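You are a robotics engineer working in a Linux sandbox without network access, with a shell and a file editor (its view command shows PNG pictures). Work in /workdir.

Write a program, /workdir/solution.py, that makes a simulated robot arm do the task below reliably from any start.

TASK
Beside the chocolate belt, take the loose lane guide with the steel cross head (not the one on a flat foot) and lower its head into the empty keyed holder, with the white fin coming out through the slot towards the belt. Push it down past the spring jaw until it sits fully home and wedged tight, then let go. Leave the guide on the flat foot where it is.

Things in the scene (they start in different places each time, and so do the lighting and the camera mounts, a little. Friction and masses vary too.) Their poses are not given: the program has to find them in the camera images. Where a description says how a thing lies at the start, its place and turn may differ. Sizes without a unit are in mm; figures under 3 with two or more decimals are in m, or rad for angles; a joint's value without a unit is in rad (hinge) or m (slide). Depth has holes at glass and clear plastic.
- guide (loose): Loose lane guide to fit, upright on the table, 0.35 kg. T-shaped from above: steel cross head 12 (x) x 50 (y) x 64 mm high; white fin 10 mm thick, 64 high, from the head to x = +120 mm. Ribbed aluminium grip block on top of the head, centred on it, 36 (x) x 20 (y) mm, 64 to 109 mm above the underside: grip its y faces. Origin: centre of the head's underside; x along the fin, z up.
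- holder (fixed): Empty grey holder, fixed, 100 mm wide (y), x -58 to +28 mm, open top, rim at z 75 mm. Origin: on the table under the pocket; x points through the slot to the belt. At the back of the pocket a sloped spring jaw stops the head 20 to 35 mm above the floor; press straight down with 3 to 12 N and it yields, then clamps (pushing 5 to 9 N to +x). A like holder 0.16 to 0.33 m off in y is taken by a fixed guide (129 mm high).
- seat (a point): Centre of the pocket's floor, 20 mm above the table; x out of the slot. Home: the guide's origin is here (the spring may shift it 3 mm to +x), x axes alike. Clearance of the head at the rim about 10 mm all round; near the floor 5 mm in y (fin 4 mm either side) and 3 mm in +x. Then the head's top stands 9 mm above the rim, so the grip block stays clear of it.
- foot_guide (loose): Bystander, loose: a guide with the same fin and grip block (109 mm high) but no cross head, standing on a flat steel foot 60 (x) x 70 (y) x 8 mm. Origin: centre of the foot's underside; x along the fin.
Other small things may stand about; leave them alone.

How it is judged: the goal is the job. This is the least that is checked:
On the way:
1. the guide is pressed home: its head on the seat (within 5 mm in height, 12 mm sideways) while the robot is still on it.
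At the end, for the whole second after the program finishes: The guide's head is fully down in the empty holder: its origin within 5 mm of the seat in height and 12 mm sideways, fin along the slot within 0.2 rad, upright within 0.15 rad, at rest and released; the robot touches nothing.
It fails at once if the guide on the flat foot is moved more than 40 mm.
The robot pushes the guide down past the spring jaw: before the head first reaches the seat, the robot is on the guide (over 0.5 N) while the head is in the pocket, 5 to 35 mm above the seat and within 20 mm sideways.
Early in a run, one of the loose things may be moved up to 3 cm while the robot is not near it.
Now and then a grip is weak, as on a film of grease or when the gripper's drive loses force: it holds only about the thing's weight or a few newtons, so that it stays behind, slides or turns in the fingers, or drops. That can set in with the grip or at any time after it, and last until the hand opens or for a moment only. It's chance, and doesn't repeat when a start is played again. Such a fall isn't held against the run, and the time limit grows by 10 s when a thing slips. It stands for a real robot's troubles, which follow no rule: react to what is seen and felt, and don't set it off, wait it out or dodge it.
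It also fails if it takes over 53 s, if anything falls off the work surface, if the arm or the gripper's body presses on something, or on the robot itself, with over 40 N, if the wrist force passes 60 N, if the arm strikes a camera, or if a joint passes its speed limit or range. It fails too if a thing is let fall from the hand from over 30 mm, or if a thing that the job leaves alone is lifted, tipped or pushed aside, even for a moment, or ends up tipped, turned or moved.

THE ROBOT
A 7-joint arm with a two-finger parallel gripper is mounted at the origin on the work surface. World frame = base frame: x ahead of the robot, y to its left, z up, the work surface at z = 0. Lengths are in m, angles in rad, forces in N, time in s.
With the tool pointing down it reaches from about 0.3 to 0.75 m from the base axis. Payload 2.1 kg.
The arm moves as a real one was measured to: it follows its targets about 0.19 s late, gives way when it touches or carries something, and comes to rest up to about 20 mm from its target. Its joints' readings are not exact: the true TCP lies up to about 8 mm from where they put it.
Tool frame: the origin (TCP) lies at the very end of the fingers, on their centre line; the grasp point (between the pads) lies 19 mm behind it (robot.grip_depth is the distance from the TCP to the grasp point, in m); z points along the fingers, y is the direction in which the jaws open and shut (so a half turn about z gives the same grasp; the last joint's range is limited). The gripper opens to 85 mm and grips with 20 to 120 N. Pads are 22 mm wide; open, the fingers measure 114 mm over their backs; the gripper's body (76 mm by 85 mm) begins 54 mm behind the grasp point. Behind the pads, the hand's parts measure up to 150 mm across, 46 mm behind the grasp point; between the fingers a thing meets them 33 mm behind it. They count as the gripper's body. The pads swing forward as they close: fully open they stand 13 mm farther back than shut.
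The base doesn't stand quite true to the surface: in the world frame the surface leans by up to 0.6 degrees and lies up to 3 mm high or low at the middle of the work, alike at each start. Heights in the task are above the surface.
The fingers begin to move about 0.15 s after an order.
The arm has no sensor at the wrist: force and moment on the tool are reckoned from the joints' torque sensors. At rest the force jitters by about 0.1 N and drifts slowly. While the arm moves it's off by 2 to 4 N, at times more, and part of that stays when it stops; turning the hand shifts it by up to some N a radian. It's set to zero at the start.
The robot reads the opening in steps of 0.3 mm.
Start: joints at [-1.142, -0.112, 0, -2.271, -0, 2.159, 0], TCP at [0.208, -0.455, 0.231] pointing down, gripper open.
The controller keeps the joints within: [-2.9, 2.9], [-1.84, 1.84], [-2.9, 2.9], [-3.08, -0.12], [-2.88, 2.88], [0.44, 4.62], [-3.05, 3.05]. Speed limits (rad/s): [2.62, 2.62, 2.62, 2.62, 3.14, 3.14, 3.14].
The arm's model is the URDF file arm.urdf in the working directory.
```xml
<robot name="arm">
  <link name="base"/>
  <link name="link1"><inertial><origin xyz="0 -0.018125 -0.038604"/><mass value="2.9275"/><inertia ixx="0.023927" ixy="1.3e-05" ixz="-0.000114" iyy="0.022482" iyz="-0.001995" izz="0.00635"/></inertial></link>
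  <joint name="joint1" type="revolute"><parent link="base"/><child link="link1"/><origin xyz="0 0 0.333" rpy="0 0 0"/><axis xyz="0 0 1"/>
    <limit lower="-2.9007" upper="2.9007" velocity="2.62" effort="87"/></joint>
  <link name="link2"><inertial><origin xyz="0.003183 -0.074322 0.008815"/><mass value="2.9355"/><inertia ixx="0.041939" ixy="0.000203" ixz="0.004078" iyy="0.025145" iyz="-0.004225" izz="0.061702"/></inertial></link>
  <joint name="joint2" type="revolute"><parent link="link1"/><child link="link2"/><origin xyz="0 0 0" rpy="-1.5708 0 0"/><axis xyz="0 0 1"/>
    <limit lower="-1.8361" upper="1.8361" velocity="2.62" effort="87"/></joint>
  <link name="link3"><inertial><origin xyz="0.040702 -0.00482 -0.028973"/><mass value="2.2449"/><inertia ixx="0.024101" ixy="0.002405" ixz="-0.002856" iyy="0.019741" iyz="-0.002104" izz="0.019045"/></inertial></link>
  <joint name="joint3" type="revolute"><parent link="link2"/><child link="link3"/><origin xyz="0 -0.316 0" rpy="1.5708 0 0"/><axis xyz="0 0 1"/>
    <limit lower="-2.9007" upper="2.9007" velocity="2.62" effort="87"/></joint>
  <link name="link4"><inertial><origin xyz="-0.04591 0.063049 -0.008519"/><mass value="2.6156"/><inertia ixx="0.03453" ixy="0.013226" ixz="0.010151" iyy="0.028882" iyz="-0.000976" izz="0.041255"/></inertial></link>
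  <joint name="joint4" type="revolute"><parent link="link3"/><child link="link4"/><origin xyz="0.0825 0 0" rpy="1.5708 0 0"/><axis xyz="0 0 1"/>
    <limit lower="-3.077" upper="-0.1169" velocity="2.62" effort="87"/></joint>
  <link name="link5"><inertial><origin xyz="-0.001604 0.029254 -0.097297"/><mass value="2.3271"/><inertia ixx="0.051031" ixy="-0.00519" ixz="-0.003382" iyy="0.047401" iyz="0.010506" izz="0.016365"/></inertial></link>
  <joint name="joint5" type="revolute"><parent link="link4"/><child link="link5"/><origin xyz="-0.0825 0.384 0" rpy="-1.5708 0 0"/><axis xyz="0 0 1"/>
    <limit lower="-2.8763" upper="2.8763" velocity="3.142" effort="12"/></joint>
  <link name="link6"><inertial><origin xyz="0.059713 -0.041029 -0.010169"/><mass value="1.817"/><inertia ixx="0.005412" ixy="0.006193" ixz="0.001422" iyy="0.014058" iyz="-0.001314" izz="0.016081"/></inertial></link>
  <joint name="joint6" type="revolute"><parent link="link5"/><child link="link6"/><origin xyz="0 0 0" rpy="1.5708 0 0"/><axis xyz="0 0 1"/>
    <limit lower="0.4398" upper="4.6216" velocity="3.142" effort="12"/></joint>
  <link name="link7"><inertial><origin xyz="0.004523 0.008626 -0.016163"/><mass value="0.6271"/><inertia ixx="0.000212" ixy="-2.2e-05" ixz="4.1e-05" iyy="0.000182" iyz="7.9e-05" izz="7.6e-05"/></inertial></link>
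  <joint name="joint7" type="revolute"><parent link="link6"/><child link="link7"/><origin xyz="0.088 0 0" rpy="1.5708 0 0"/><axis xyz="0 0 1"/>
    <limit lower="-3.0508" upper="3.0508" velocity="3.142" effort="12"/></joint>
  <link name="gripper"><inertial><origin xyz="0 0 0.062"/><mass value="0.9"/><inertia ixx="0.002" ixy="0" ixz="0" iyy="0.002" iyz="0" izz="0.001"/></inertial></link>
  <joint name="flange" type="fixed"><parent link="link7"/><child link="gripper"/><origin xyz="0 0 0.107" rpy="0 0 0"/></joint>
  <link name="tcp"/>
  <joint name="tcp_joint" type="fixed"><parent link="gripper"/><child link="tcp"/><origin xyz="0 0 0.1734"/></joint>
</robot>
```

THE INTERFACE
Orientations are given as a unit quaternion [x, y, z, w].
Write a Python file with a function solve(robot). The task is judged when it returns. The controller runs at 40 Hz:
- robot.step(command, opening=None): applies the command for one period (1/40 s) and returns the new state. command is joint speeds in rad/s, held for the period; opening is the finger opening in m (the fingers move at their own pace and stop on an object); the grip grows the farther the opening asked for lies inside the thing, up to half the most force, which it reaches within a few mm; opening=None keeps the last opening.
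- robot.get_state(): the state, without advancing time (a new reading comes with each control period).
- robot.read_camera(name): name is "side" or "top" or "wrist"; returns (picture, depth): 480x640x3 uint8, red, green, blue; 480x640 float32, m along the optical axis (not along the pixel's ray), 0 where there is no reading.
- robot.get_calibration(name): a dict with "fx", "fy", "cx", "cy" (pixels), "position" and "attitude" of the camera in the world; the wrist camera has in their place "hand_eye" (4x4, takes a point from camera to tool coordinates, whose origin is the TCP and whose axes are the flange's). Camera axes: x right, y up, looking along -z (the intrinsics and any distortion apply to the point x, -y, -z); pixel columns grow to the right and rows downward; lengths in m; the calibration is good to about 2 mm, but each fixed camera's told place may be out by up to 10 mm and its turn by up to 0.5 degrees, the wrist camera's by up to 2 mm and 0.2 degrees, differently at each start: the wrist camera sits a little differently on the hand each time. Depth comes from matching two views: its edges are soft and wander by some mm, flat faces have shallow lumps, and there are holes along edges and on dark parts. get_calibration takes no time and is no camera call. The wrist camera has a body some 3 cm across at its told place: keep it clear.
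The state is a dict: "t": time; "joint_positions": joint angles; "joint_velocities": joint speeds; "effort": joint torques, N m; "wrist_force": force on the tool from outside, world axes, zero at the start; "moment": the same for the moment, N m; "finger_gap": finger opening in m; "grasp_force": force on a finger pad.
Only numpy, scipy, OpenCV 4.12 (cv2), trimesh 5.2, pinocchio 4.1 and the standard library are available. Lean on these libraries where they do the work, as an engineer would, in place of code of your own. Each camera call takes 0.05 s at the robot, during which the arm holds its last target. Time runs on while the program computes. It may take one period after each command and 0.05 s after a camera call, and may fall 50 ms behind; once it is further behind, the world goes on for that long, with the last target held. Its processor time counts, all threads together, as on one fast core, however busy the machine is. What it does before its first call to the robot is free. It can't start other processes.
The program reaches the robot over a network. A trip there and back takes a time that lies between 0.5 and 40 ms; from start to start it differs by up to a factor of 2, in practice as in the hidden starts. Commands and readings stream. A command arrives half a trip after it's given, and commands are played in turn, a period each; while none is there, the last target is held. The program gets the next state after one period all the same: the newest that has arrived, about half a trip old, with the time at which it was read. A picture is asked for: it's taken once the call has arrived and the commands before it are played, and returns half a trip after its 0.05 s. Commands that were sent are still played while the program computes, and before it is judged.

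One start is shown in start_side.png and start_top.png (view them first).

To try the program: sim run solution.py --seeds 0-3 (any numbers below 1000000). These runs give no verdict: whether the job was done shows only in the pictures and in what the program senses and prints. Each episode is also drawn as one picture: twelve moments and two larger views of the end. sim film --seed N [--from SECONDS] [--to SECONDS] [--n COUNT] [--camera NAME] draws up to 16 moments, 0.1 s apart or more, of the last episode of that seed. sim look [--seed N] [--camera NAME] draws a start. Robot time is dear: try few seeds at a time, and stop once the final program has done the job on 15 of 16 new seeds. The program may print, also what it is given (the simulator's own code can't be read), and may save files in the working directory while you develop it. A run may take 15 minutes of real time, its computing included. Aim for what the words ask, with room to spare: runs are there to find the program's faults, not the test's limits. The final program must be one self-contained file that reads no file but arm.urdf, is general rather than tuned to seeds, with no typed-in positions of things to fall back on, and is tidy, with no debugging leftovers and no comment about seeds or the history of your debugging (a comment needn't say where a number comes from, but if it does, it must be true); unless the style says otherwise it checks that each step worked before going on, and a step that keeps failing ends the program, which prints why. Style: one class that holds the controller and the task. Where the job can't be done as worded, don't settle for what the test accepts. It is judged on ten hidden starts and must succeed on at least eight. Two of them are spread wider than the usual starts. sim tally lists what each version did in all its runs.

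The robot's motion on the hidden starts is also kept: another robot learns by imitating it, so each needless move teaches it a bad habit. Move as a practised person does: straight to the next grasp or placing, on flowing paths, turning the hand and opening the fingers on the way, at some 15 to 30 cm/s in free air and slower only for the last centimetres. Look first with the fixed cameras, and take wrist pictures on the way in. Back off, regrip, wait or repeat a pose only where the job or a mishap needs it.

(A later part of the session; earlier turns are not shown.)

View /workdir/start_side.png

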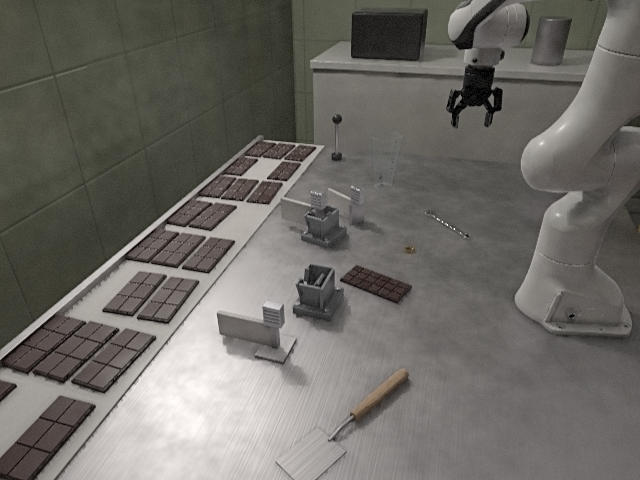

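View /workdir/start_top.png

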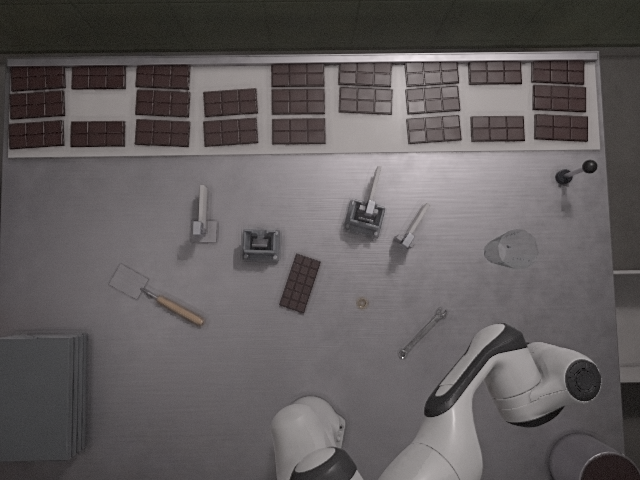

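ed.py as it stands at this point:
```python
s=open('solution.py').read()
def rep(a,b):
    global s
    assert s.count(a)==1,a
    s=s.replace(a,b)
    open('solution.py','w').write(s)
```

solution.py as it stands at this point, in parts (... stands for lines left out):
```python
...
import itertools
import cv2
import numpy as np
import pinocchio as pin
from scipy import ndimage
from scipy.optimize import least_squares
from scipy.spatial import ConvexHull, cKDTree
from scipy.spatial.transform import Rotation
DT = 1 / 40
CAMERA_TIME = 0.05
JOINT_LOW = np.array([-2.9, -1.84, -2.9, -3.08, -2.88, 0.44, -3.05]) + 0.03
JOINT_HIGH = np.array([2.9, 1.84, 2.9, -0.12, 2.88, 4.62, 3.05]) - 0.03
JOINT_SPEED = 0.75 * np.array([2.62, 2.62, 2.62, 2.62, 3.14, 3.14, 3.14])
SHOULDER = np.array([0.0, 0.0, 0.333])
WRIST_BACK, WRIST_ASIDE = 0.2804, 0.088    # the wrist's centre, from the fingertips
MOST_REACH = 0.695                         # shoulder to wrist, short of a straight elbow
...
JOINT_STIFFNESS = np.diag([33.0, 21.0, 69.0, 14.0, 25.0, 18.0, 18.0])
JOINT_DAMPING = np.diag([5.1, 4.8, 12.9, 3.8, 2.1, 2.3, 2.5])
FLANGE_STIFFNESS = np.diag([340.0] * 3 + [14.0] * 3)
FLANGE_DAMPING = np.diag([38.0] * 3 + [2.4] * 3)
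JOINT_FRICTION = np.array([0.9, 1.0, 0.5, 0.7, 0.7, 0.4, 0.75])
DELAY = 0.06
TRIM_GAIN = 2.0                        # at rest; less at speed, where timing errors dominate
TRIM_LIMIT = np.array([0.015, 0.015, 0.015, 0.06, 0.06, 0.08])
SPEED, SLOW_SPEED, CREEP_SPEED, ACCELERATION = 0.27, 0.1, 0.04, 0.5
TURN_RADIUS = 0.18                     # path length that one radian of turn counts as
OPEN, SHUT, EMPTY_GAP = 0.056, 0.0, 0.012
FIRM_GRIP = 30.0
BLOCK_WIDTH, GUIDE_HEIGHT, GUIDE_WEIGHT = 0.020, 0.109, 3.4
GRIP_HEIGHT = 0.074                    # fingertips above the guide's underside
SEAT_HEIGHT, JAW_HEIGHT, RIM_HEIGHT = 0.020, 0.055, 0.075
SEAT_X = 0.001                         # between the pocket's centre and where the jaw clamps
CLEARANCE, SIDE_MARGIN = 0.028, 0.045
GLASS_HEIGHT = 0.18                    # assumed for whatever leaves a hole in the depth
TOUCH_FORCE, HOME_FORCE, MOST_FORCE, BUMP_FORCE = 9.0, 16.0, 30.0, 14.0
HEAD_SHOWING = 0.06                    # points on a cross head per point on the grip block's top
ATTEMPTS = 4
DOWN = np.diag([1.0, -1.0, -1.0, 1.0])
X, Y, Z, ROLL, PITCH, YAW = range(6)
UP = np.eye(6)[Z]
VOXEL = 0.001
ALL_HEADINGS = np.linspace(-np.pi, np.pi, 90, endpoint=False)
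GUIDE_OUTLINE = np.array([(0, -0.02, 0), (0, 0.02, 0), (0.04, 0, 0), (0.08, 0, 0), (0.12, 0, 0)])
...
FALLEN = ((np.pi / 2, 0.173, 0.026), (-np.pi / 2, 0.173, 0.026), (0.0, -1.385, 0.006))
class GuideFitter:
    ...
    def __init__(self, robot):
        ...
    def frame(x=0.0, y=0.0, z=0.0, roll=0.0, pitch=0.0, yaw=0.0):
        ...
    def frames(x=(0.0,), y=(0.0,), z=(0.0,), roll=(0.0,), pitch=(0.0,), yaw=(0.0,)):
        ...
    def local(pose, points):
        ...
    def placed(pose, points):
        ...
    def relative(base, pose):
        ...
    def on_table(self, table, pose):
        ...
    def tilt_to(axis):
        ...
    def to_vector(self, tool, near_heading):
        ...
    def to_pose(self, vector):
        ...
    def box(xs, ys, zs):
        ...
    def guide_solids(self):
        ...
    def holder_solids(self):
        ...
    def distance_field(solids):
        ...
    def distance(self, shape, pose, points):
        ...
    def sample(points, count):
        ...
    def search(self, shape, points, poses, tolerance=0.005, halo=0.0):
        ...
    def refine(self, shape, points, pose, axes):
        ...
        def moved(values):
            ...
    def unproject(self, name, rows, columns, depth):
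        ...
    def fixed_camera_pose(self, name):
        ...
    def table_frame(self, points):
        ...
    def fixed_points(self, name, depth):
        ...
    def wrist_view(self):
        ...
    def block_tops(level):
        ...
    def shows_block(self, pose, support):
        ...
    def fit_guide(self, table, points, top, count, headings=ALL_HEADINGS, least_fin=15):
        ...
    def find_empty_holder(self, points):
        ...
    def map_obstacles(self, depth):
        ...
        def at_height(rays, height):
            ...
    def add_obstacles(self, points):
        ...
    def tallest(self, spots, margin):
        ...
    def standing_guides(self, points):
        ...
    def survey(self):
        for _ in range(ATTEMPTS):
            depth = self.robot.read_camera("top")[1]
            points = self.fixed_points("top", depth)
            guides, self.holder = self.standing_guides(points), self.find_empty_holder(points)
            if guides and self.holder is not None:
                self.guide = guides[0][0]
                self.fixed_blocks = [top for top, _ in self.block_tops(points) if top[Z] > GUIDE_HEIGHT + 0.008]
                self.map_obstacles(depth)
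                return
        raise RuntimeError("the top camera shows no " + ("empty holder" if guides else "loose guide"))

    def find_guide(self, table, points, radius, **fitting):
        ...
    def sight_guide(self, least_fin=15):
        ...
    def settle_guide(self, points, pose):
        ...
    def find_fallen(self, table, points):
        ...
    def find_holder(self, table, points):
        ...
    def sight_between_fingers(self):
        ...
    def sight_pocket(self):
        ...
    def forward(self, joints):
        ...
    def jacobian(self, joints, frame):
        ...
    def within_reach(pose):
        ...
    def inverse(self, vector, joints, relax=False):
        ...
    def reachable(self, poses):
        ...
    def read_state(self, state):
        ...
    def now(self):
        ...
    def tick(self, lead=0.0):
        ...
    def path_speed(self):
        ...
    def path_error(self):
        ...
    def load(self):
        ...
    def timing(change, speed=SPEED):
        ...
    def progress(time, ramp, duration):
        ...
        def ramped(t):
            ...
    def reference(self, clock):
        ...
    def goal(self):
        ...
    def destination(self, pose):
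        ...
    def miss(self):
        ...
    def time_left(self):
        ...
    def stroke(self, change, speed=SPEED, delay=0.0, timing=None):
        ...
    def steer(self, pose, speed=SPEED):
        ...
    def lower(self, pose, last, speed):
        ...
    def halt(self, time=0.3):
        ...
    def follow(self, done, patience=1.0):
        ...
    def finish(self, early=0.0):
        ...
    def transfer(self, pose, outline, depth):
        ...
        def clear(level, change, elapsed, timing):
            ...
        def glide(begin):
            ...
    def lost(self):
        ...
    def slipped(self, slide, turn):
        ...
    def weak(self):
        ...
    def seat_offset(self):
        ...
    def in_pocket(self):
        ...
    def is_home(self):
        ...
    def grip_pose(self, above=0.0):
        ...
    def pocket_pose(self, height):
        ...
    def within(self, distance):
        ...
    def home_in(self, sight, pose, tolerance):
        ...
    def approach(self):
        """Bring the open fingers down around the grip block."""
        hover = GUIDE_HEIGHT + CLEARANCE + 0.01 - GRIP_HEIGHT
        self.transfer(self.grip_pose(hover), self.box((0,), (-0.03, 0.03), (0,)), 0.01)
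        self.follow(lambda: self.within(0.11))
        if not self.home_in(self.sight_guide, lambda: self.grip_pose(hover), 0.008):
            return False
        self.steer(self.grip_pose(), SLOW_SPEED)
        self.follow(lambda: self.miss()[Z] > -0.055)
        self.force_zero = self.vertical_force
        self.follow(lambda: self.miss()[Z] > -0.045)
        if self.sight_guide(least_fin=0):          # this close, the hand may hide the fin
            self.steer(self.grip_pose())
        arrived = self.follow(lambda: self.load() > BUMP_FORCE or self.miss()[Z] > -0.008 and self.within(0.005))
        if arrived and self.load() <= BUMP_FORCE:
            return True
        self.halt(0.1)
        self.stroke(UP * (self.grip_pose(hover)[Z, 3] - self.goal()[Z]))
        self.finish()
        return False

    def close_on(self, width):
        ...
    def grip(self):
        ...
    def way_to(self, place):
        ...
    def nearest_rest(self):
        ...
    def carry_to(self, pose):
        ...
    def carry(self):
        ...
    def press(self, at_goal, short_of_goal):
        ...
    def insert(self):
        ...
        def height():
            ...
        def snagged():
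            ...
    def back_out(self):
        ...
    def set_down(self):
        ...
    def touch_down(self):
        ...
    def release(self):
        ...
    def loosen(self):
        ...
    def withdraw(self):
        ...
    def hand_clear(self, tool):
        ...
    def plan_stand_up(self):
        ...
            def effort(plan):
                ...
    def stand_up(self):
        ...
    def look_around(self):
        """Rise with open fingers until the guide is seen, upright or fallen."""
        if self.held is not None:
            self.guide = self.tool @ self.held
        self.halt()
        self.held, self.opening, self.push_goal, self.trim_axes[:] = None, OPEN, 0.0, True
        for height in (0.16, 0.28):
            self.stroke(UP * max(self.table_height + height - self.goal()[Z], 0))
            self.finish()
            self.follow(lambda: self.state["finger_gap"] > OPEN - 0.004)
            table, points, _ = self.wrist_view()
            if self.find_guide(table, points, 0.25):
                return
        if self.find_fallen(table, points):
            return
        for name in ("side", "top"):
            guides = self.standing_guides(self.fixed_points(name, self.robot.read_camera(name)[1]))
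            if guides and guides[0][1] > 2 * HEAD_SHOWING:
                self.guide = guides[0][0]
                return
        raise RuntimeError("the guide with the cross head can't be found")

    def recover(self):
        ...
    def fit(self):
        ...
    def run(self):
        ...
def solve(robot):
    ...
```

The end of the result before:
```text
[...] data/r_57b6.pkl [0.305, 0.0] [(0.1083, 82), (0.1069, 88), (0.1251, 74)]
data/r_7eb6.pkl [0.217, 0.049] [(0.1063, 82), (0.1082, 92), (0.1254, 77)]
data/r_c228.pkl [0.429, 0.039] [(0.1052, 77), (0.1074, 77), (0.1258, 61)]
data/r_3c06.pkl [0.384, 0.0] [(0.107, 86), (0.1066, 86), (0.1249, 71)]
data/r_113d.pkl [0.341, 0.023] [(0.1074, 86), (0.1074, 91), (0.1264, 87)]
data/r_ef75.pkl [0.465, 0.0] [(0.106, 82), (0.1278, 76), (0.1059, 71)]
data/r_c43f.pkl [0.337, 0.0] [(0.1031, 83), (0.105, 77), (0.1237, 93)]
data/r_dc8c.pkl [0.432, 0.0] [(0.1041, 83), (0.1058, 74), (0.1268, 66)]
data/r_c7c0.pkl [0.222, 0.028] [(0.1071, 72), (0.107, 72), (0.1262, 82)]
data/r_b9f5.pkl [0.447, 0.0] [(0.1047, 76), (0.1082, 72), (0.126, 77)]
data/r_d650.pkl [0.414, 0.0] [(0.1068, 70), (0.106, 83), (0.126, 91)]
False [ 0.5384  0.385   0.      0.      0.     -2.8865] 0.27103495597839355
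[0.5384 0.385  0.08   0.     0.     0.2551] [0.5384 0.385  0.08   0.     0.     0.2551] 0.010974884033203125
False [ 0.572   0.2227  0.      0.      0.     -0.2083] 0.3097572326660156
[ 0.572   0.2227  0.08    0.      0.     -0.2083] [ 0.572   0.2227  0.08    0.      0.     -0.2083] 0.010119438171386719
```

```bash
cd /workdir; python3 - <<'E'
from ed import rep
import ed
def between(a,b,new):
    s=ed.s;i=s.index(a);j=s.index(b,i);rep(s[i:j],new)
between("        self.follow(lambda: self.miss()[Z] > -0.055)","        arrived =",'''        for remaining in (0.072, 0.045):
            self.follow(lambda: self.miss()[Z] > -remaining)
            self.force_zero = self.vertical_force
            if self.sight_guide(least_fin=0):      # this close, the hand may hide the fin
                if np.linalg.norm(self.grip_pose()[:2, 3] - self.goal()[:2]) > 0.01:
                    self.halt(0.1)
                    self.steer(self.grip_pose(self.goal()[Z] - self.grip_pose()[Z, 3]))
                    self.finish(early=0.2)
                self.steer(self.grip_pose(), SLOW_SPEED)
''')
rep('''                self.guide = guides[0][0]
                self.fixed_blocks''','''                self.guide = guides[0][0]
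                self.resting_places = [self.guide]
                self.fixed_blocks''')
E
sed -n '1,95p' solution.py; sed -n '/# -* controller/,$p' solution.py | head -330
```

```bash
cd /workdir; sed -n '/    def close_on/,$p' solution.py; awk 'length>120' solution.py; wc -l solution.py
```

```text
"""Fit the cross-head lane guide into the empty keyed holder.

The top camera gives the layout; wrist pictures taken on the way refine each goal.
Parts are located by fitting distance fields of their shapes to depth points.
Motion is a sum of smooth, overlapping strokes, so corrections blend into the path.
"""
import itertools

import cv2
import numpy as np
import pinocchio as pin
from scipy import ndimage
from scipy.optimize import least_squares
from scipy.spatial import ConvexHull, cKDTree
from scipy.spatial.transform import Rotation

DT = 1 / 40
CAMERA_TIME = 0.05
JOINT_LOW = np.array([-2.9, -1.84, -2.9, -3.08, -2.88, 0.44, -3.05]) + 0.03
JOINT_HIGH = np.array([2.9, 1.84, 2.9, -0.12, 2.88, 4.62, 3.05]) - 0.03
JOINT_SPEED = 0.75 * np.array([2.62, 2.62, 2.62, 2.62, 3.14, 3.14, 3.14])
SHOULDER = np.array([0.0, 0.0, 0.333])
WRIST_BACK, WRIST_ASIDE = 0.2804, 0.088    # the wrist's centre, from the fingertips
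MOST_REACH = 0.695                         # shoulder to wrist, short of a straight elbow

# The arm's response, fitted to logged motions: springs and dampers at the joints and the flange.
JOINT_STIFFNESS = np.diag([33.0, 21.0, 69.0, 14.0, 25.0, 18.0, 18.0])
JOINT_DAMPING = np.diag([5.1, 4.8, 12.9, 3.8, 2.1, 2.3, 2.5])
FLANGE_STIFFNESS = np.diag([340.0] * 3 + [14.0] * 3)
FLANGE_DAMPING = np.diag([38.0] * 3 + [2.4] * 3)
JOINT_FRICTION = np.array([0.9, 1.0, 0.5, 0.7, 0.7, 0.4, 0.75])
DELAY = 0.06
TRIM_GAIN = 2.0                        # at rest; less at speed, where timing errors dominate
TRIM_LIMIT = np.array([0.015, 0.015, 0.015, 0.06, 0.06, 0.08])

SPEED, SLOW_SPEED, CREEP_SPEED, ACCELERATION = 0.27, 0.1, 0.04, 0.5
TURN_RADIUS = 0.18                     # path length that one radian of turn counts as

OPEN, SHUT, EMPTY_GAP = 0.056, 0.0, 0.012
FIRM_GRIP = 30.0
BLOCK_WIDTH, GUIDE_HEIGHT, GUIDE_WEIGHT = 0.020, 0.109, 3.4
GRIP_HEIGHT = 0.074                    # fingertips above the guide's underside
SEAT_HEIGHT, JAW_HEIGHT, RIM_HEIGHT = 0.020, 0.055, 0.075
SEAT_X = 0.001                         # between the pocket's centre and where the jaw clamps
CLEARANCE, SIDE_MARGIN = 0.028, 0.045
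GLASS_HEIGHT = 0.18                    # assumed for whatever leaves a hole in the depth
TOUCH_FORCE, HOME_FORCE, MOST_FORCE, BUMP_FORCE = 9.0, 16.0, 30.0, 14.0
HEAD_SHOWING = 0.06                    # points on a cross head per point on the grip block's top
ATTEMPTS = 4

DOWN = np.diag([1.0, -1.0, -1.0, 1.0])
X, Y, Z, ROLL, PITCH, YAW = range(6)
UP = np.eye(6)[Z]
VOXEL = 0.001
ALL_HEADINGS = np.linspace(-np.pi, np.pi, 90, endpoint=False)
GUIDE_OUTLINE = np.array([(0, -0.02, 0), (0, 0.02, 0), (0.04, 0, 0), (0.08, 0, 0), (0.12, 0, 0)])
# Roll, pitch and origin height of a guide lying on either side or on its back.
FALLEN = ((np.pi / 2, 0.173, 0.026), (-np.pi / 2, 0.173, 0.026), (0.0, -1.385, 0.006))


class GuideFitter:
    """Controller and task. Poses are 4x4 matrices; tool goals are 6-vectors
    (position, tilt about world x and y, heading) so that strokes can be summed."""

    def __init__(self, robot):
        self.arm = pin.buildModelFromUrdf("arm.urdf")
        self.arm_data = self.arm.createData()
        self.tcp, self.flange = self.arm.getFrameId("tcp"), self.arm.getFrameId("gripper")
        self.guide_shape = self.distance_field(self.guide_solids())
        self.holder_shape = self.distance_field(self.holder_solids())
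        self.rng = np.random.default_rng(0)

        self.robot = robot
        self.calibration = {n: robot.get_calibration(n) for n in ("top", "side", "wrist")}
        self.state = robot.get_state()
        self.joint_goal = np.array(self.state["joint_positions"])
        self.joint_target = self.joint_goal.copy()
        self.tool = self.forward(self.joint_goal)
        self.origin = self.to_vector(self.tool, 0.0)
        self.strokes = []
        self.clock = self.state["t"]
        self.pace, self.time_lost = 1.0, 0.0       # the path's clock runs slow where joints would hurry
        self.trim, self.trim_axes = np.zeros(6), np.ones(6, bool)
        self.push = self.push_goal = 0.0           # downward force asked of the arm
        self.vertical_force = self.force_zero = 0.0
        self.opening = OPEN

        self.pads = self.frame(z=GRIP_HEIGHT + robot.grip_depth)   # the grasp point on the guide
        self.table_height = 0.0
        self.guide = self.holder = None
        self.obstacles, self.obstacle_tree = np.zeros((0, 3)), None
        self.fixed_blocks, self.resting_places = [], []
        self.held = self.gripped = None            # the guide in the tool frame: now, and when gripped

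    # ---------------------------------------------------------------- geometry
    # -------------------------------------------------------------- controller

    def forward(self, joints):
        pin.framesForwardKinematics(self.arm, self.arm_data, joints)
        return self.arm_data.oMf[self.tcp].homogeneous.copy()

    def jacobian(self, joints, frame):
        return pin.computeFrameJacobian(self.arm, self.arm_data, joints, frame, pin.LOCAL_WORLD_ALIGNED)

    @staticmethod
    def within_reach(pose):
        """The tool pose, drawn in smoothly where it would stretch the arm."""
        axis = pose[:3, Z]
        arm = pose[:3, 3] - WRIST_BACK * axis - SHOULDER
        reach = np.hypot(arm @ axis, np.linalg.norm(np.cross(arm, axis)) - WRIST_ASIDE)
        drawn = pose.copy()
        drawn[:2, 3] -= arm[:2] / np.linalg.norm(arm[:2]) * 0.004 * np.logaddexp(0, (reach - MOST_REACH) / 0.004)
        return drawn

    def inverse(self, vector, joints, relax=False):
        """Joints for a tool vector, near the given ones. Relaxing draws the elbow upright,
        unless it has to swing out to spare the last joint."""
        pose, posture = self.within_reach(self.to_pose(vector)), np.zeros(7)
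        if relax:
            posture[2], posture[6] = -0.02 * joints[2], 0.5 * (np.clip(joints[6], -2.8, 2.8) - joints[6])
        for _ in range(3):
            now, jacobian = self.forward(joints), self.jacobian(joints, self.tcp)
            error = np.r_[pose[:3, 3] - now[:3, 3], pin.log3(pose[:3, :3] @ now[:3, :3].T)] - jacobian @ posture
            joints = joints + posture + jacobian.T @ np.linalg.solve(jacobian @ jacobian.T + 1e-4 * np.eye(6), error)
            posture[:] = 0
        return joints

    def reachable(self, poses):
        """Whether the arm can pass through the tool poses in turn without straining a joint."""
        joints, start = self.joint_goal, self.goal()
        for end in map(self.destination, poses):
            for vector in np.linspace(start, end, int(self.timing(end - start)[1] / (2 * DT))):
                last, joints = joints, self.inverse(vector, joints, relax=True)
                if ((joints < JOINT_LOW + 0.1) | (joints > JOINT_HIGH - 0.1) | (np.abs(joints - last) > 0.15)).any():
                    return False
            if np.linalg.norm(self.forward(joints)[:3, 3] - end[:3]) > 0.001:
                return False
            start = end
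        return True

    def read_state(self, state):
        self.time_lost += (1 - self.pace) * (state["t"] - self.state["t"])
        self.state = state
        self.tool = self.forward(state["joint_positions"])
        self.vertical_force += 0.4 * (state["wrist_force"][Z] - self.vertical_force)

    def now(self):
        return self.state["t"] - self.time_lost

    def tick(self, lead=0.0):
        """One control period: set the target off the path by what the arm's springs need to follow it."""
        self.clock += np.clip(self.now() + (DT + lead) * self.pace - self.clock, 0.5 * DT * self.pace, 1.75 * DT * self.pace)
        gain = TRIM_GAIN * self.trim_axes * np.exp(-np.linalg.norm(self.path_speed()[:3]) / 0.15)
        self.trim = np.clip(self.trim + gain * DT * self.path_error(), -TRIM_LIMIT, TRIM_LIMIT)
        self.push += np.clip(self.push_goal - self.push, -160 * DT, 50 * DT)

        joints = self.joint_goal = self.inverse(self.reference(self.clock) + self.trim, self.joint_goal, relax=True)
        span = 3 * DT
        before, after = (self.inverse(self.reference(self.clock + s) + self.trim, joints) for s in (-span, span))
        speed, acceleration = (after - before) / (2 * span), (after - 2 * joints + before) / span ** 2
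        hurry = (np.abs([speed, speed + 0.15 * acceleration]) / (0.8 * JOINT_SPEED)).max()
        self.pace += np.clip(0.2 * (1 / max(hurry, 1.0) - self.pace), -0.1, 0.02)
        speed, acceleration = speed * self.pace, acceleration * self.pace ** 2

        flange = self.jacobian(joints, self.flange)
        torque = (pin.crba(self.arm, self.arm_data, joints) @ acceleration
                  + (JOINT_DAMPING + flange.T @ FLANGE_DAMPING @ flange) @ speed
                  + JOINT_FRICTION * np.tanh(speed / 0.03) - flange[Z] * self.push)
        target = joints + np.linalg.solve(JOINT_STIFFNESS + flange.T @ FLANGE_STIFFNESS @ flange, torque)
        rates = (np.clip(target, JOINT_LOW, JOINT_HIGH) - self.joint_target) / DT
        rates[:6] /= max(np.abs(rates / JOINT_SPEED)[:6].max(), 1.0)
        rates = np.clip(rates, -JOINT_SPEED, JOINT_SPEED)
        self.joint_target += rates * DT
        self.read_state(self.robot.step(rates, opening=self.opening))

    def path_speed(self):
        return (self.reference(self.clock) - self.reference(self.clock - DT)) / DT

    def path_error(self):
        expected = self.reference(self.now() - DELAY * self.pace)
        return expected - self.to_vector(self.tool, expected[YAW])

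    def load(self):
        """Upward force on the hand since it was last zeroed."""
        return self.vertical_force - self.force_zero

    # ----------------------------------------------------------------- strokes

    @staticmethod
    def timing(change, speed=SPEED):
        """Ramp time and duration of a stroke."""
        length = max(np.linalg.norm(change[:3]), TURN_RADIUS * np.linalg.norm(change[3:]))
        ramp = max(min(speed / ACCELERATION, np.sqrt(length / ACCELERATION)), 0.25)
        return ramp, ramp + max(length / speed, ramp)

    @staticmethod
    def progress(time, ramp, duration):
        """Share of a stroke done: its speed rises and falls along half cosines."""
        def ramped(t):
            rising = np.minimum(np.maximum(t, 0), ramp)
            return (rising - ramp / np.pi * np.sin(np.pi * rising / ramp)) / 2 + np.maximum(t - ramp, 0)
        return (ramped(time) - ramped(time - duration + ramp)) / (duration - ramp)

    def reference(self, clock):
        return self.origin + sum(change * self.progress(clock - start, ramp, duration)
                                 for change, start, ramp, duration in self.strokes)

    def goal(self):
        return self.origin + sum(stroke[0] for stroke in self.strokes)

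    def destination(self, pose):
        """The pose as a tool vector, with the heading that keeps the last joint in its range."""
        return self.to_vector(pose, np.arctan2(pose[Y, 3], pose[X, 3]))

    def miss(self):
        return self.goal() - self.to_vector(self.tool, self.reference(self.clock)[YAW])

    def time_left(self):
        return max([start + duration - self.clock for _, start, _, duration in self.strokes] + [0.0])

    def stroke(self, change, speed=SPEED, delay=0.0, timing=None):
        if self.time_left() == 0:
            self.read_state(self.robot.get_state())
            self.clock = max(self.clock, self.now())
        self.strokes.append((change, self.clock + delay, *(timing or self.timing(change, speed))))

    def steer(self, pose, speed=SPEED):
        """Bend the current motion so that it ends at the pose; returns the sideways change."""
        change = self.to_vector(pose, self.goal()[YAW]) - self.goal()
        self.stroke(change, speed)
        return np.linalg.norm(change[:2])

    def lower(self, pose, last, speed):
        """Steer down to the pose, creeping over the last stretch."""
        last = np.clip(self.goal()[Z] - pose[Z, 3], 0, last)
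        self.steer(self.frame(z=last) @ pose, speed)
        _, _, ramp, duration = self.strokes[-1]
        self.stroke(-UP * last, CREEP_SPEED, delay=duration - ramp)

    def halt(self, time=0.3):
        """Replace all strokes by a short run-out from the present speed."""
        run_out = self.path_speed() * time
        self.origin = self.reference(self.clock) - run_out / 2
        self.strokes = [(run_out, self.clock - time, time, 2 * time)]

    def follow(self, done, patience=1.0):
        """Move on until done() holds; False if the guide is lost or the strokes ran out long ago."""
        deadline = self.clock + self.time_left() + patience
        while not done():
            if self.clock > deadline or self.lost():
                return False
            self.tick()
        return True

    def finish(self, early=0.0):
        return self.follow(lambda: self.time_left() <= early)

    def transfer(self, pose, outline, depth):
        """Rise, cross and descend in one arc that keeps the outline (points in the tool frame, reaching
        the given depth below the fingertips) above the obstacles. Returns the tool poses over bare table."""
        start, end = self.goal(), self.destination(pose)
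        across = (end - start) * (1 - UP)
        ramp, duration = self.timing(across)
        times = np.arange(0, duration + 0.05, 0.05)
        route = [self.to_pose(start + share * across) for share in self.progress(times, ramp, duration)]
        heights = np.array([self.tallest(self.placed(tool, outline), SIDE_MARGIN).max() for tool in route])
        needed = self.table_height + heights + depth + CLEARANCE
        summit = max(needed.max(), start[Z], end[Z])
        rise, fall = UP * (summit - start[Z]), UP * (end[Z] - summit)

        def clear(level, change, elapsed, timing):
            return (level + change[Z] * self.progress(elapsed, *timing) > needed - CLEARANCE / 3).all()

        def glide(begin):
            time = max(duration + 0.3 - begin, self.timing(fall)[1])
            return (time / 2, time) if time > self.timing(fall)[1] else self.timing(fall)

        wait = next(w for w in np.arange(0, self.timing(rise)[1] + 0.1, 0.05)
                    if clear(start[Z], rise, times + w, self.timing(rise)))
        begin = next((b for b in times[times > duration - 1.0] if clear(summit, fall, times - b, glide(b))),
                     duration - ramp / 3)
        self.stroke(rise)
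        self.stroke(across, delay=wait)
        self.stroke(fall, delay=wait + begin, timing=glide(begin))
        return [tool for tool, height in zip(route, heights) if height == 0]

    # -------------------------------------------------------------------- task

    def lost(self):
        return self.held is not None and self.state["finger_gap"] < EMPTY_GAP

    def slipped(self, slide, turn):
        """Whether the guide has moved in the fingers by more than the given length or angle."""
        shift = self.relative(self.gripped @ self.pads, self.held @ self.pads)
        return np.linalg.norm(shift[:3]) > slide or abs(shift[PITCH]) > turn

    def weak(self):
        return self.state["grasp_force"] < FIRM_GRIP

    def seat_offset(self):
        return self.relative(self.holder @ self.frame(z=SEAT_HEIGHT), self.guide)

    def in_pocket(self):
        offset = np.abs(self.seat_offset())
        return (offset < (0.015, 0.012, JAW_HEIGHT + 0.008 - SEAT_HEIGHT, 0.2, 0.35, 0.3)).all()

    def is_home(self):
        return (np.abs(self.seat_offset()) < (0.008, 0.008, 0.003, 0.1, 0.1, 0.12)).all()

    def grip_pose(self, above=0.0):
        return self.guide @ self.frame(z=GRIP_HEIGHT + above) @ DOWN

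    def pocket_pose(self, height):
        """The tool pose that holds the guide's underside at a height over the pocket."""
        return self.holder @ self.frame(SEAT_X, z=height) @ np.linalg.inv(self.held)

    def within(self, distance):
        """Whether the hand is about to arrive: this near sideways, nearly turned, and not still rising."""
        miss = self.miss()
        return max(np.linalg.norm(miss[:2]), 0.08 * np.linalg.norm(miss[3:]), 2.5 * miss[Z]) < distance

    def home_in(self, sight, pose, tolerance):
        """Correct the arriving motion from wrist pictures until the hand is coming into line with pose()."""
        misses = 0
        for _ in range(8):
            if sight():
                change = self.steer(pose())
                if (change < 0.006 and self.within(0.025)
                        and np.linalg.norm(self.path_error()[:2]) < tolerance):
                    return True
            else:
                misses += 1
            if self.lost() or misses == 3:
                break
            earliest = self.clock + 0.1
            self.follow(lambda: self.clock > earliest and self.within(0.025), patience=0.4)
        return False

    def approach(self):
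        """Bring the open fingers down around the grip block."""
        hover = GUIDE_HEIGHT + CLEARANCE + 0.01 - GRIP_HEIGHT
        self.transfer(self.grip_pose(hover), self.box((0,), (-0.03, 0.03), (0,)), 0.01)
        self.follow(lambda: self.within(0.11))
        if not self.home_in(self.sight_guide, lambda: self.grip_pose(hover), 0.008):
            return False
        self.steer(self.grip_pose(), SLOW_SPEED)
        for remaining in (0.072, 0.045):
            self.follow(lambda: self.miss()[Z] > -remaining)
            self.force_zero = self.vertical_force
            if self.sight_guide(least_fin=0):      # this close, the hand may hide the fin
                if np.linalg.norm(self.grip_pose()[:2, 3] - self.goal()[:2]) > 0.01:
                    self.halt(0.1)
                    self.steer(self.grip_pose(self.goal()[Z] - self.grip_pose()[Z, 3]))
                    self.finish(early=0.2)
                self.steer(self.grip_pose(), SLOW_SPEED)
        arrived = self.follow(lambda: self.load() > BUMP_FORCE or self.miss()[Z] > -0.008 and self.within(0.005))
        if arrived and self.load() <= BUMP_FORCE:
            return True
        self.halt(0.1)
        self.stroke(UP * (self.grip_pose(hover)[Z, 3] - self.goal()[Z]))
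        self.finish()
        return False

    def close_on(self, width):
        self.opening = SHUT
        return self.follow(lambda: abs(self.state["finger_gap"] - width) < 0.004 and not self.weak(), patience=0.8)

    def grip(self):
        if not self.close_on(BLOCK_WIDTH):
            return False
        x, _, z, _, pitch, _ = self.relative(self.tool @ DOWN, self.guide)
        self.held = self.gripped = DOWN @ self.frame(x, 0, z, pitch=pitch)
        return True

    def way_to(self, place):
        """How far sideways a place lies from where the hand could stop."""
        return np.linalg.norm(place[:2, 3] - self.tool[:2, 3] - 0.2 * self.path_speed()[:2])

    def nearest_rest(self):
        return min(self.resting_places, key=self.way_to)

    def carry_to(self, pose):
        self.push_goal = -GUIDE_WEIGHT
        return self.transfer(pose, GUIDE_OUTLINE, self.held[Z, 3])

    def carry(self):
        """Bring the guide over the pocket, watching the grip; False if it slips or can't be lined up."""
        hover = RIM_HEIGHT + CLEARANCE
        self.holder[Z, 3] = self.table_height
        if self.guide[Z, 3] < self.table_height + 0.005:
            self.resting_places = [self.guide]
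        table = self.frame(z=self.table_height)
        self.resting_places += [self.on_table(table, tool @ self.held) for tool in self.carry_to(self.pocket_pose(hover))]
        steady = True
        while not self.within(0.1) and self.time_left() > 0:
            next_look = self.clock + 0.35
            self.follow(lambda: steady and self.weak() or self.clock > next_look or self.within(0.1))
            steady = not self.weak() and (self.within(0.14) or self.sight_between_fingers() is not None
                                          and not self.slipped(0.006, 0.08))
            if self.lost() or not steady and self.way_to(self.nearest_rest()) < self.way_to(self.holder):
                return False
        return self.home_in(lambda: self.sight_pocket() and not self.slipped(0.022, 0.35),
                            lambda: self.pocket_pose(hover), 0.004)

    def press(self, at_goal, short_of_goal):
        """Lean on the guide until the hand stands still against a force, which depends on how deep it has got."""
        self.trim_axes[Z] = False
        deadline, steady = self.clock + 2.5, 0
        while steady < 4 and self.clock < deadline and not self.lost():
            force = at_goal if self.miss()[Z] > -0.003 else short_of_goal
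            sinking = -self.jacobian(self.state["joint_positions"], self.tcp)[Z] @ self.state["joint_velocities"]
            rate = min(5 * (1.1 * force - self.load()), 40 * (1 - sinking / CREEP_SPEED))
            self.push_goal = np.clip(self.push + rate * DT, -GUIDE_WEIGHT, force + 8)
            self.tick()
            steady = steady + 1 if self.load() > 0.85 * force and abs(sinking) < 0.005 else 0
        self.push_goal = self.push

    def insert(self):
        """Lower the head into the pocket and push it past the jaw; True if it is seen home."""
        self.trim_axes[Z] = False
        self.force_zero = self.vertical_force
        self.lower(self.pocket_pose(SEAT_HEIGHT), 0.01, SLOW_SPEED)

        def height():
            return SEAT_HEIGHT - self.miss()[Z]
```

```text
    def close_on(self, width):
        self.opening = SHUT
        return self.follow(lambda: abs(self.state["finger_gap"] - width) < 0.004 and not self.weak(), patience=0.8)

    def grip(self):
        if not self.close_on(BLOCK_WIDTH):
            return False
        x, _, z, _, pitch, _ = self.relative(self.tool @ DOWN, self.guide)
        self.held = self.gripped = DOWN @ self.frame(x, 0, z, pitch=pitch)
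        return True

    def way_to(self, place):
        """How far sideways a place lies from where the hand could stop."""
        return np.linalg.norm(place[:2, 3] - self.tool[:2, 3] - 0.2 * self.path_speed()[:2])

    def nearest_rest(self):
        return min(self.resting_places, key=self.way_to)

    def carry_to(self, pose):
        self.push_goal = -GUIDE_WEIGHT
        return self.transfer(pose, GUIDE_OUTLINE, self.held[Z, 3])

    def carry(self):
        """Bring the guide over the pocket, watching the grip; False if it slips or can't be lined up."""
        hover = RIM_HEIGHT + CLEARANCE
        self.holder[Z, 3] = self.table_height
        if self.guide[Z, 3] < self.table_height + 0.005:
            self.resting_places = [self.guide]
        table = self.frame(z=self.table_height)
        self.resting_places += [self.on_table(table, tool @ self.held) for tool in self.carry_to(self.pocket_pose(hover))]
        steady = True
        while not self.within(0.1) and self.time_left() > 0:
            next_look = self.clock + 0.35
            self.follow(lambda: steady and self.weak() or self.clock > next_look or self.within(0.1))
            steady = not self.weak() and (self.within(0.14) or self.sight_between_fingers() is not None
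                                          and not self.slipped(0.006, 0.08))
            if self.lost() or not steady and self.way_to(self.nearest_rest()) < self.way_to(self.holder):
                return False
        return self.home_in(lambda: self.sight_pocket() and not self.slipped(0.022, 0.35),
                            lambda: self.pocket_pose(hover), 0.004)

    def press(self, at_goal, short_of_goal):
        """Lean on the guide until the hand stands still against a force, which depends on how deep it has got."""
        self.trim_axes[Z] = False
        deadline, steady = self.clock + 2.5, 0
        while steady < 4 and self.clock < deadline and not self.lost():
            force = at_goal if self.miss()[Z] > -0.003 else short_of_goal
            sinking = -self.jacobian(self.state["joint_positions"], self.tcp)[Z] @ self.state["joint_velocities"]
            rate = min(5 * (1.1 * force - self.load()), 40 * (1 - sinking / CREEP_SPEED))
            self.push_goal = np.clip(self.push + rate * DT, -GUIDE_WEIGHT, force + 8)
            self.tick()
            steady = steady + 1 if self.load() > 0.85 * force and abs(sinking) < 0.005 else 0
        self.push_goal = self.push

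    def insert(self):
        """Lower the head into the pocket and push it past the jaw; True if it is seen home."""
        self.trim_axes[Z] = False
        self.force_zero = self.vertical_force
        self.lower(self.pocket_pose(SEAT_HEIGHT), 0.01, SLOW_SPEED)

        def height():
            return SEAT_HEIGHT - self.miss()[Z]

        def snagged():
            return self.load() > BUMP_FORCE and height() > JAW_HEIGHT + 0.008

        if height() > RIM_HEIGHT:
            self.follow(lambda: snagged() or height() < RIM_HEIGHT + 0.022)
            if self.sight_pocket():
                self.steer(self.pocket_pose(SEAT_HEIGHT))
        if not self.follow(lambda: snagged() or self.time_left() < 0.1) or snagged():
            return False
        self.trim_axes[:] = False
        for _ in range(2):
            self.press(HOME_FORCE, MOST_FORCE)
            if not self.sight_pocket() or not self.in_pocket():
                break
            if self.is_home():
                return True
            self.steer(self.pocket_pose(SEAT_HEIGHT), CREEP_SPEED)
            self.finish()
        return False

    def back_out(self):
        self.halt(0.1)
        self.push_goal, self.trim_axes[:] = -GUIDE_WEIGHT, True
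        self.stroke(UP * (self.pocket_pose(RIM_HEIGHT + CLEARANCE)[Z, 3] - self.goal()[Z]))
        self.finish(early=0.2)

    def set_down(self):
        """Stand the guide on the nearest bare patch of table; False if it is lost first."""
        place = self.nearest_rest()
        self.halt(0.2)
        if self.sight_between_fingers() is None:
            return False
        pose = place @ np.linalg.inv(self.held)
        if self.way_to(place) < 0.03:
            self.steer(pose)
        else:
            self.carry_to(pose)
        return self.touch_down()

    def touch_down(self):
        """End a descent with the guide resting on what is below it; False if it is lost first."""
        self.follow(lambda: self.time_left() < 0.5)
        self.force_zero = self.vertical_force
        if not self.follow(lambda: self.time_left() < 0.1 or self.load() > BUMP_FORCE):
            return False
        self.halt(0.1)
        for _ in range(3):
            self.press(TOUCH_FORCE, TOUCH_FORCE)
            if self.lost() or self.load() > 0.6 * TOUCH_FORCE:
                return not self.lost()
            self.stroke(-UP * 0.02, CREEP_SPEED)
        raise RuntimeError("the guide finds no support")

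    def release(self):
        """Take the load off, so that the arm doesn't lunge, and open the fingers."""
        self.origin[Z] -= self.path_error()[Z]
        if self.held is not None:
            self.guide = self.tool @ self.held
        self.held, self.push_goal = None, 0.0
        self.follow(lambda: self.push <= 0)
        self.opening = OPEN
        if not self.follow(lambda: self.state["finger_gap"] > OPEN - 0.01):
            raise RuntimeError("the fingers don't open")
        self.trim_axes[:] = True

    def loosen(self):
        """Open the fingers and shift them for a fresh grip; False if the block no longer stands between them."""
        self.release()
        self.follow(lambda: self.state["finger_gap"] > OPEN - 0.002)
        if self.sight_between_fingers() is None:
            return False
        if (np.abs(self.relative(self.tool, self.grip_pose())) > (0.04, 0.01, 0.035, 0.1, 0.5, 0.3)).any():
            return False
        self.steer(self.grip_pose(), SLOW_SPEED)
        return self.finish(early=0.15)

    def withdraw(self):
        """Lift the fingers off the guide and see where it stands."""
        self.stroke(np.r_[-self.tool[:3, 2], 0, 0, 0] * (GUIDE_HEIGHT + CLEARANCE + 0.005 - GRIP_HEIGHT))
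        self.finish(early=0.15)
        seen = self.sight_guide()
        self.finish()
        return seen

    def hand_clear(self, tool):
        """Whether the open hand and the wrist at this pose stay above the table and the obstacles."""
        parts = np.vstack([self.box((-0.011, 0.011), (-0.042, 0.042), (-0.004, -0.03)),
                           self.box((-0.015, 0.015), (-0.07, 0.07), (-0.065,)),
                           self.box((-0.04, 0, 0.04), (-0.043, 0, 0.043), (-0.075, -0.11, -0.145)),
                           self.box((-0.09, -0.065), (-0.02, 0.02, 0.05), (-0.13, -0.16)),
                           self.box((-0.055, 0, 0.055), (-0.055, 0, 0.055), (-0.2, -0.24, -0.28))])
        spots = self.placed(tool, parts)
        margins = np.where(parts[:, Z] > -0.07, 0.012, 0.025)
        return (spots[:, Z] - self.table_height > self.tallest(spots, margins) + 0.002).all()

    def plan_stand_up(self):
        """A slanted grip on the fallen guide's block (a tool pose in the guide's frame), and a place to stand it."""
        axis = np.abs(self.guide[Z, :2]).argmax()
        upward, closing = np.eye(3)[axis] * np.sign(self.guide[Z, axis]), np.eye(3)[1 - axis]
        places = [place @ turn for place in self.resting_places[::3] + self.resting_places[-1:]
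                  for turn in self.frames(yaw=np.arange(8) * np.pi / 4)]
        places = [place for place in places if self.tallest(self.placed(place, GUIDE_OUTLINE), 0.035).max() < 0.001]
        for slant in (0.75, 0.5, 0.25):
            along = -np.cos(slant) * upward - np.sin(slant) * UP[:3]
            tip = self.pads[:3, 3] + 0.009 * upward + self.robot.grip_depth * along
            grips = [pin.SE3(np.c_[np.cross(y, along), y, along], tip).homogeneous for y in (closing, -closing)]

            def effort(plan):
                path = [self.goal(), self.destination(self.guide @ plan[0]), self.destination(plan[1] @ plan[0])]
                return sum(self.timing(change)[1] for change in np.diff(path, axis=0))

            grips = [grip for grip in grips if self.hand_clear(self.guide @ grip)]
            for grip, place in sorted(itertools.product(grips, places), key=effort):
                if self.hand_clear(place @ grip) and self.reachable([self.guide @ grip, place @ grip]):
                    return grip, place
        raise RuntimeError("the guide has fallen over where the hand can't get at it")

    def stand_up(self):
        """Take the fallen guide by its block, turn it upright and put it down."""
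        grip, place = self.plan_stand_up()
        width = 2 * np.abs(grip[:2, Y]) @ (0.018, 0.010)
        swept = self.box((-0.08, 0, 0.08), (-0.08, 0, 0.08), (0,))
        self.opening = width + 0.03
        self.transfer(self.guide @ grip @ self.frame(z=-0.07), swept, GUIDE_HEIGHT + 0.02)
        self.finish()
        pose, support = self.settle_guide(self.wrist_view()[1], self.guide)
        if self.shows_block(pose, support):
            self.guide = pose
        self.force_zero = self.vertical_force
        self.steer(self.guide @ grip @ self.frame(z=-0.07))
        self.stroke(np.r_[(self.guide @ grip)[:3, Z] * 0.07, 0, 0, 0], SLOW_SPEED, delay=0.2)
        self.follow(lambda: self.time_left() == 0 or self.load() > BUMP_FORCE)
        self.halt(0.1)
        gripped = self.load() < BUMP_FORCE and self.close_on(width)
        if gripped:
            self.held, self.push_goal = np.linalg.inv(self.tool) @ self.guide, -GUIDE_WEIGHT
            self.transfer(place @ np.linalg.inv(self.held), swept, GUIDE_HEIGHT + 0.02)
            if not self.touch_down():
                return False
        self.release()
        self.stroke(np.r_[-self.tool[:3, Z] * 0.06, 0, 0, 0])
        self.stroke(UP * 0.05, delay=0.3)
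        self.finish(early=0.2)
        return gripped

    def look_around(self):
        """Rise with open fingers until the guide is seen, upright or fallen."""
        if self.held is not None:
            self.guide = self.tool @ self.held
        self.halt()
        self.held, self.opening, self.push_goal, self.trim_axes[:] = None, OPEN, 0.0, True
        for height in (0.16, 0.28):
            self.stroke(UP * max(self.table_height + height - self.goal()[Z], 0))
            self.finish()
            self.follow(lambda: self.state["finger_gap"] > OPEN - 0.004)
            table, points, _ = self.wrist_view()
            if self.find_guide(table, points, 0.25):
                return
        if self.find_fallen(table, points):
            return
        for name in ("side", "top"):
            guides = self.standing_guides(self.fixed_points(name, self.robot.read_camera(name)[1]))
            if guides and guides[0][1] > 2 * HEAD_SHOWING:
                self.guide = guides[0][0]
                return
        raise RuntimeError("the guide with the cross head can't be found")

    def recover(self):
        """Find the guide again after it has left the hand or the camera's view, and get it upright."""
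        for _ in range(2):
            self.look_around()
            if self.guide[Z, Z] > 0.7 or self.stand_up():
                return
        raise RuntimeError("the fallen guide could not be stood up")

    def fit(self):
        """Take the gripped guide home; False if it has to be gripped afresh."""
        for _ in range(2):
            if not self.in_pocket() and not self.carry():
                return False
            if self.insert():
                return True
            if self.lost() or self.weak() or self.slipped(0.006, 0.08):
                return False
            self.back_out()
            self.guide = self.to_pose(self.goal()) @ self.held
        return False

    def run(self):
        self.survey()
        around_block = False
        for attempt in range(ATTEMPTS):
            if attempt and not around_block:
                self.recover()
            if not around_block and not self.approach():
                trouble = "the fingers could not be brought around the guide"
            elif not self.grip():
                trouble = "the fingers got no firm grip"
                around_block = self.loosen()
            elif not self.fit():
                trouble = "the guide slipped or would not go home"
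                around_block = not self.lost() and (self.in_pocket() or self.set_down()) and self.loosen()
            else:
                self.release()
                if self.withdraw() and self.is_home():
                    print("The guide is home and released.")
                    return
                trouble, around_block = "the guide did not stay home", False
            print(f"Try {attempt + 1}: {trouble}.")
        raise RuntimeError(f"gave up after {ATTEMPTS} tries; in the last, {trouble}")


def solve(robot):
    try:
        GuideFitter(robot).run()
    except RuntimeError as error:
        print("Stopped:", error)
        self.clock += np.clip(self.now() + (DT + lead) * self.pace - self.clock, 0.5 * DT * self.pace, 1.75 * DT * self.pace)
        self.resting_places += [self.on_table(table, tool @ self.held) for tool in self.carry_to(self.pocket_pose(hover))]
1032 solution.py
```

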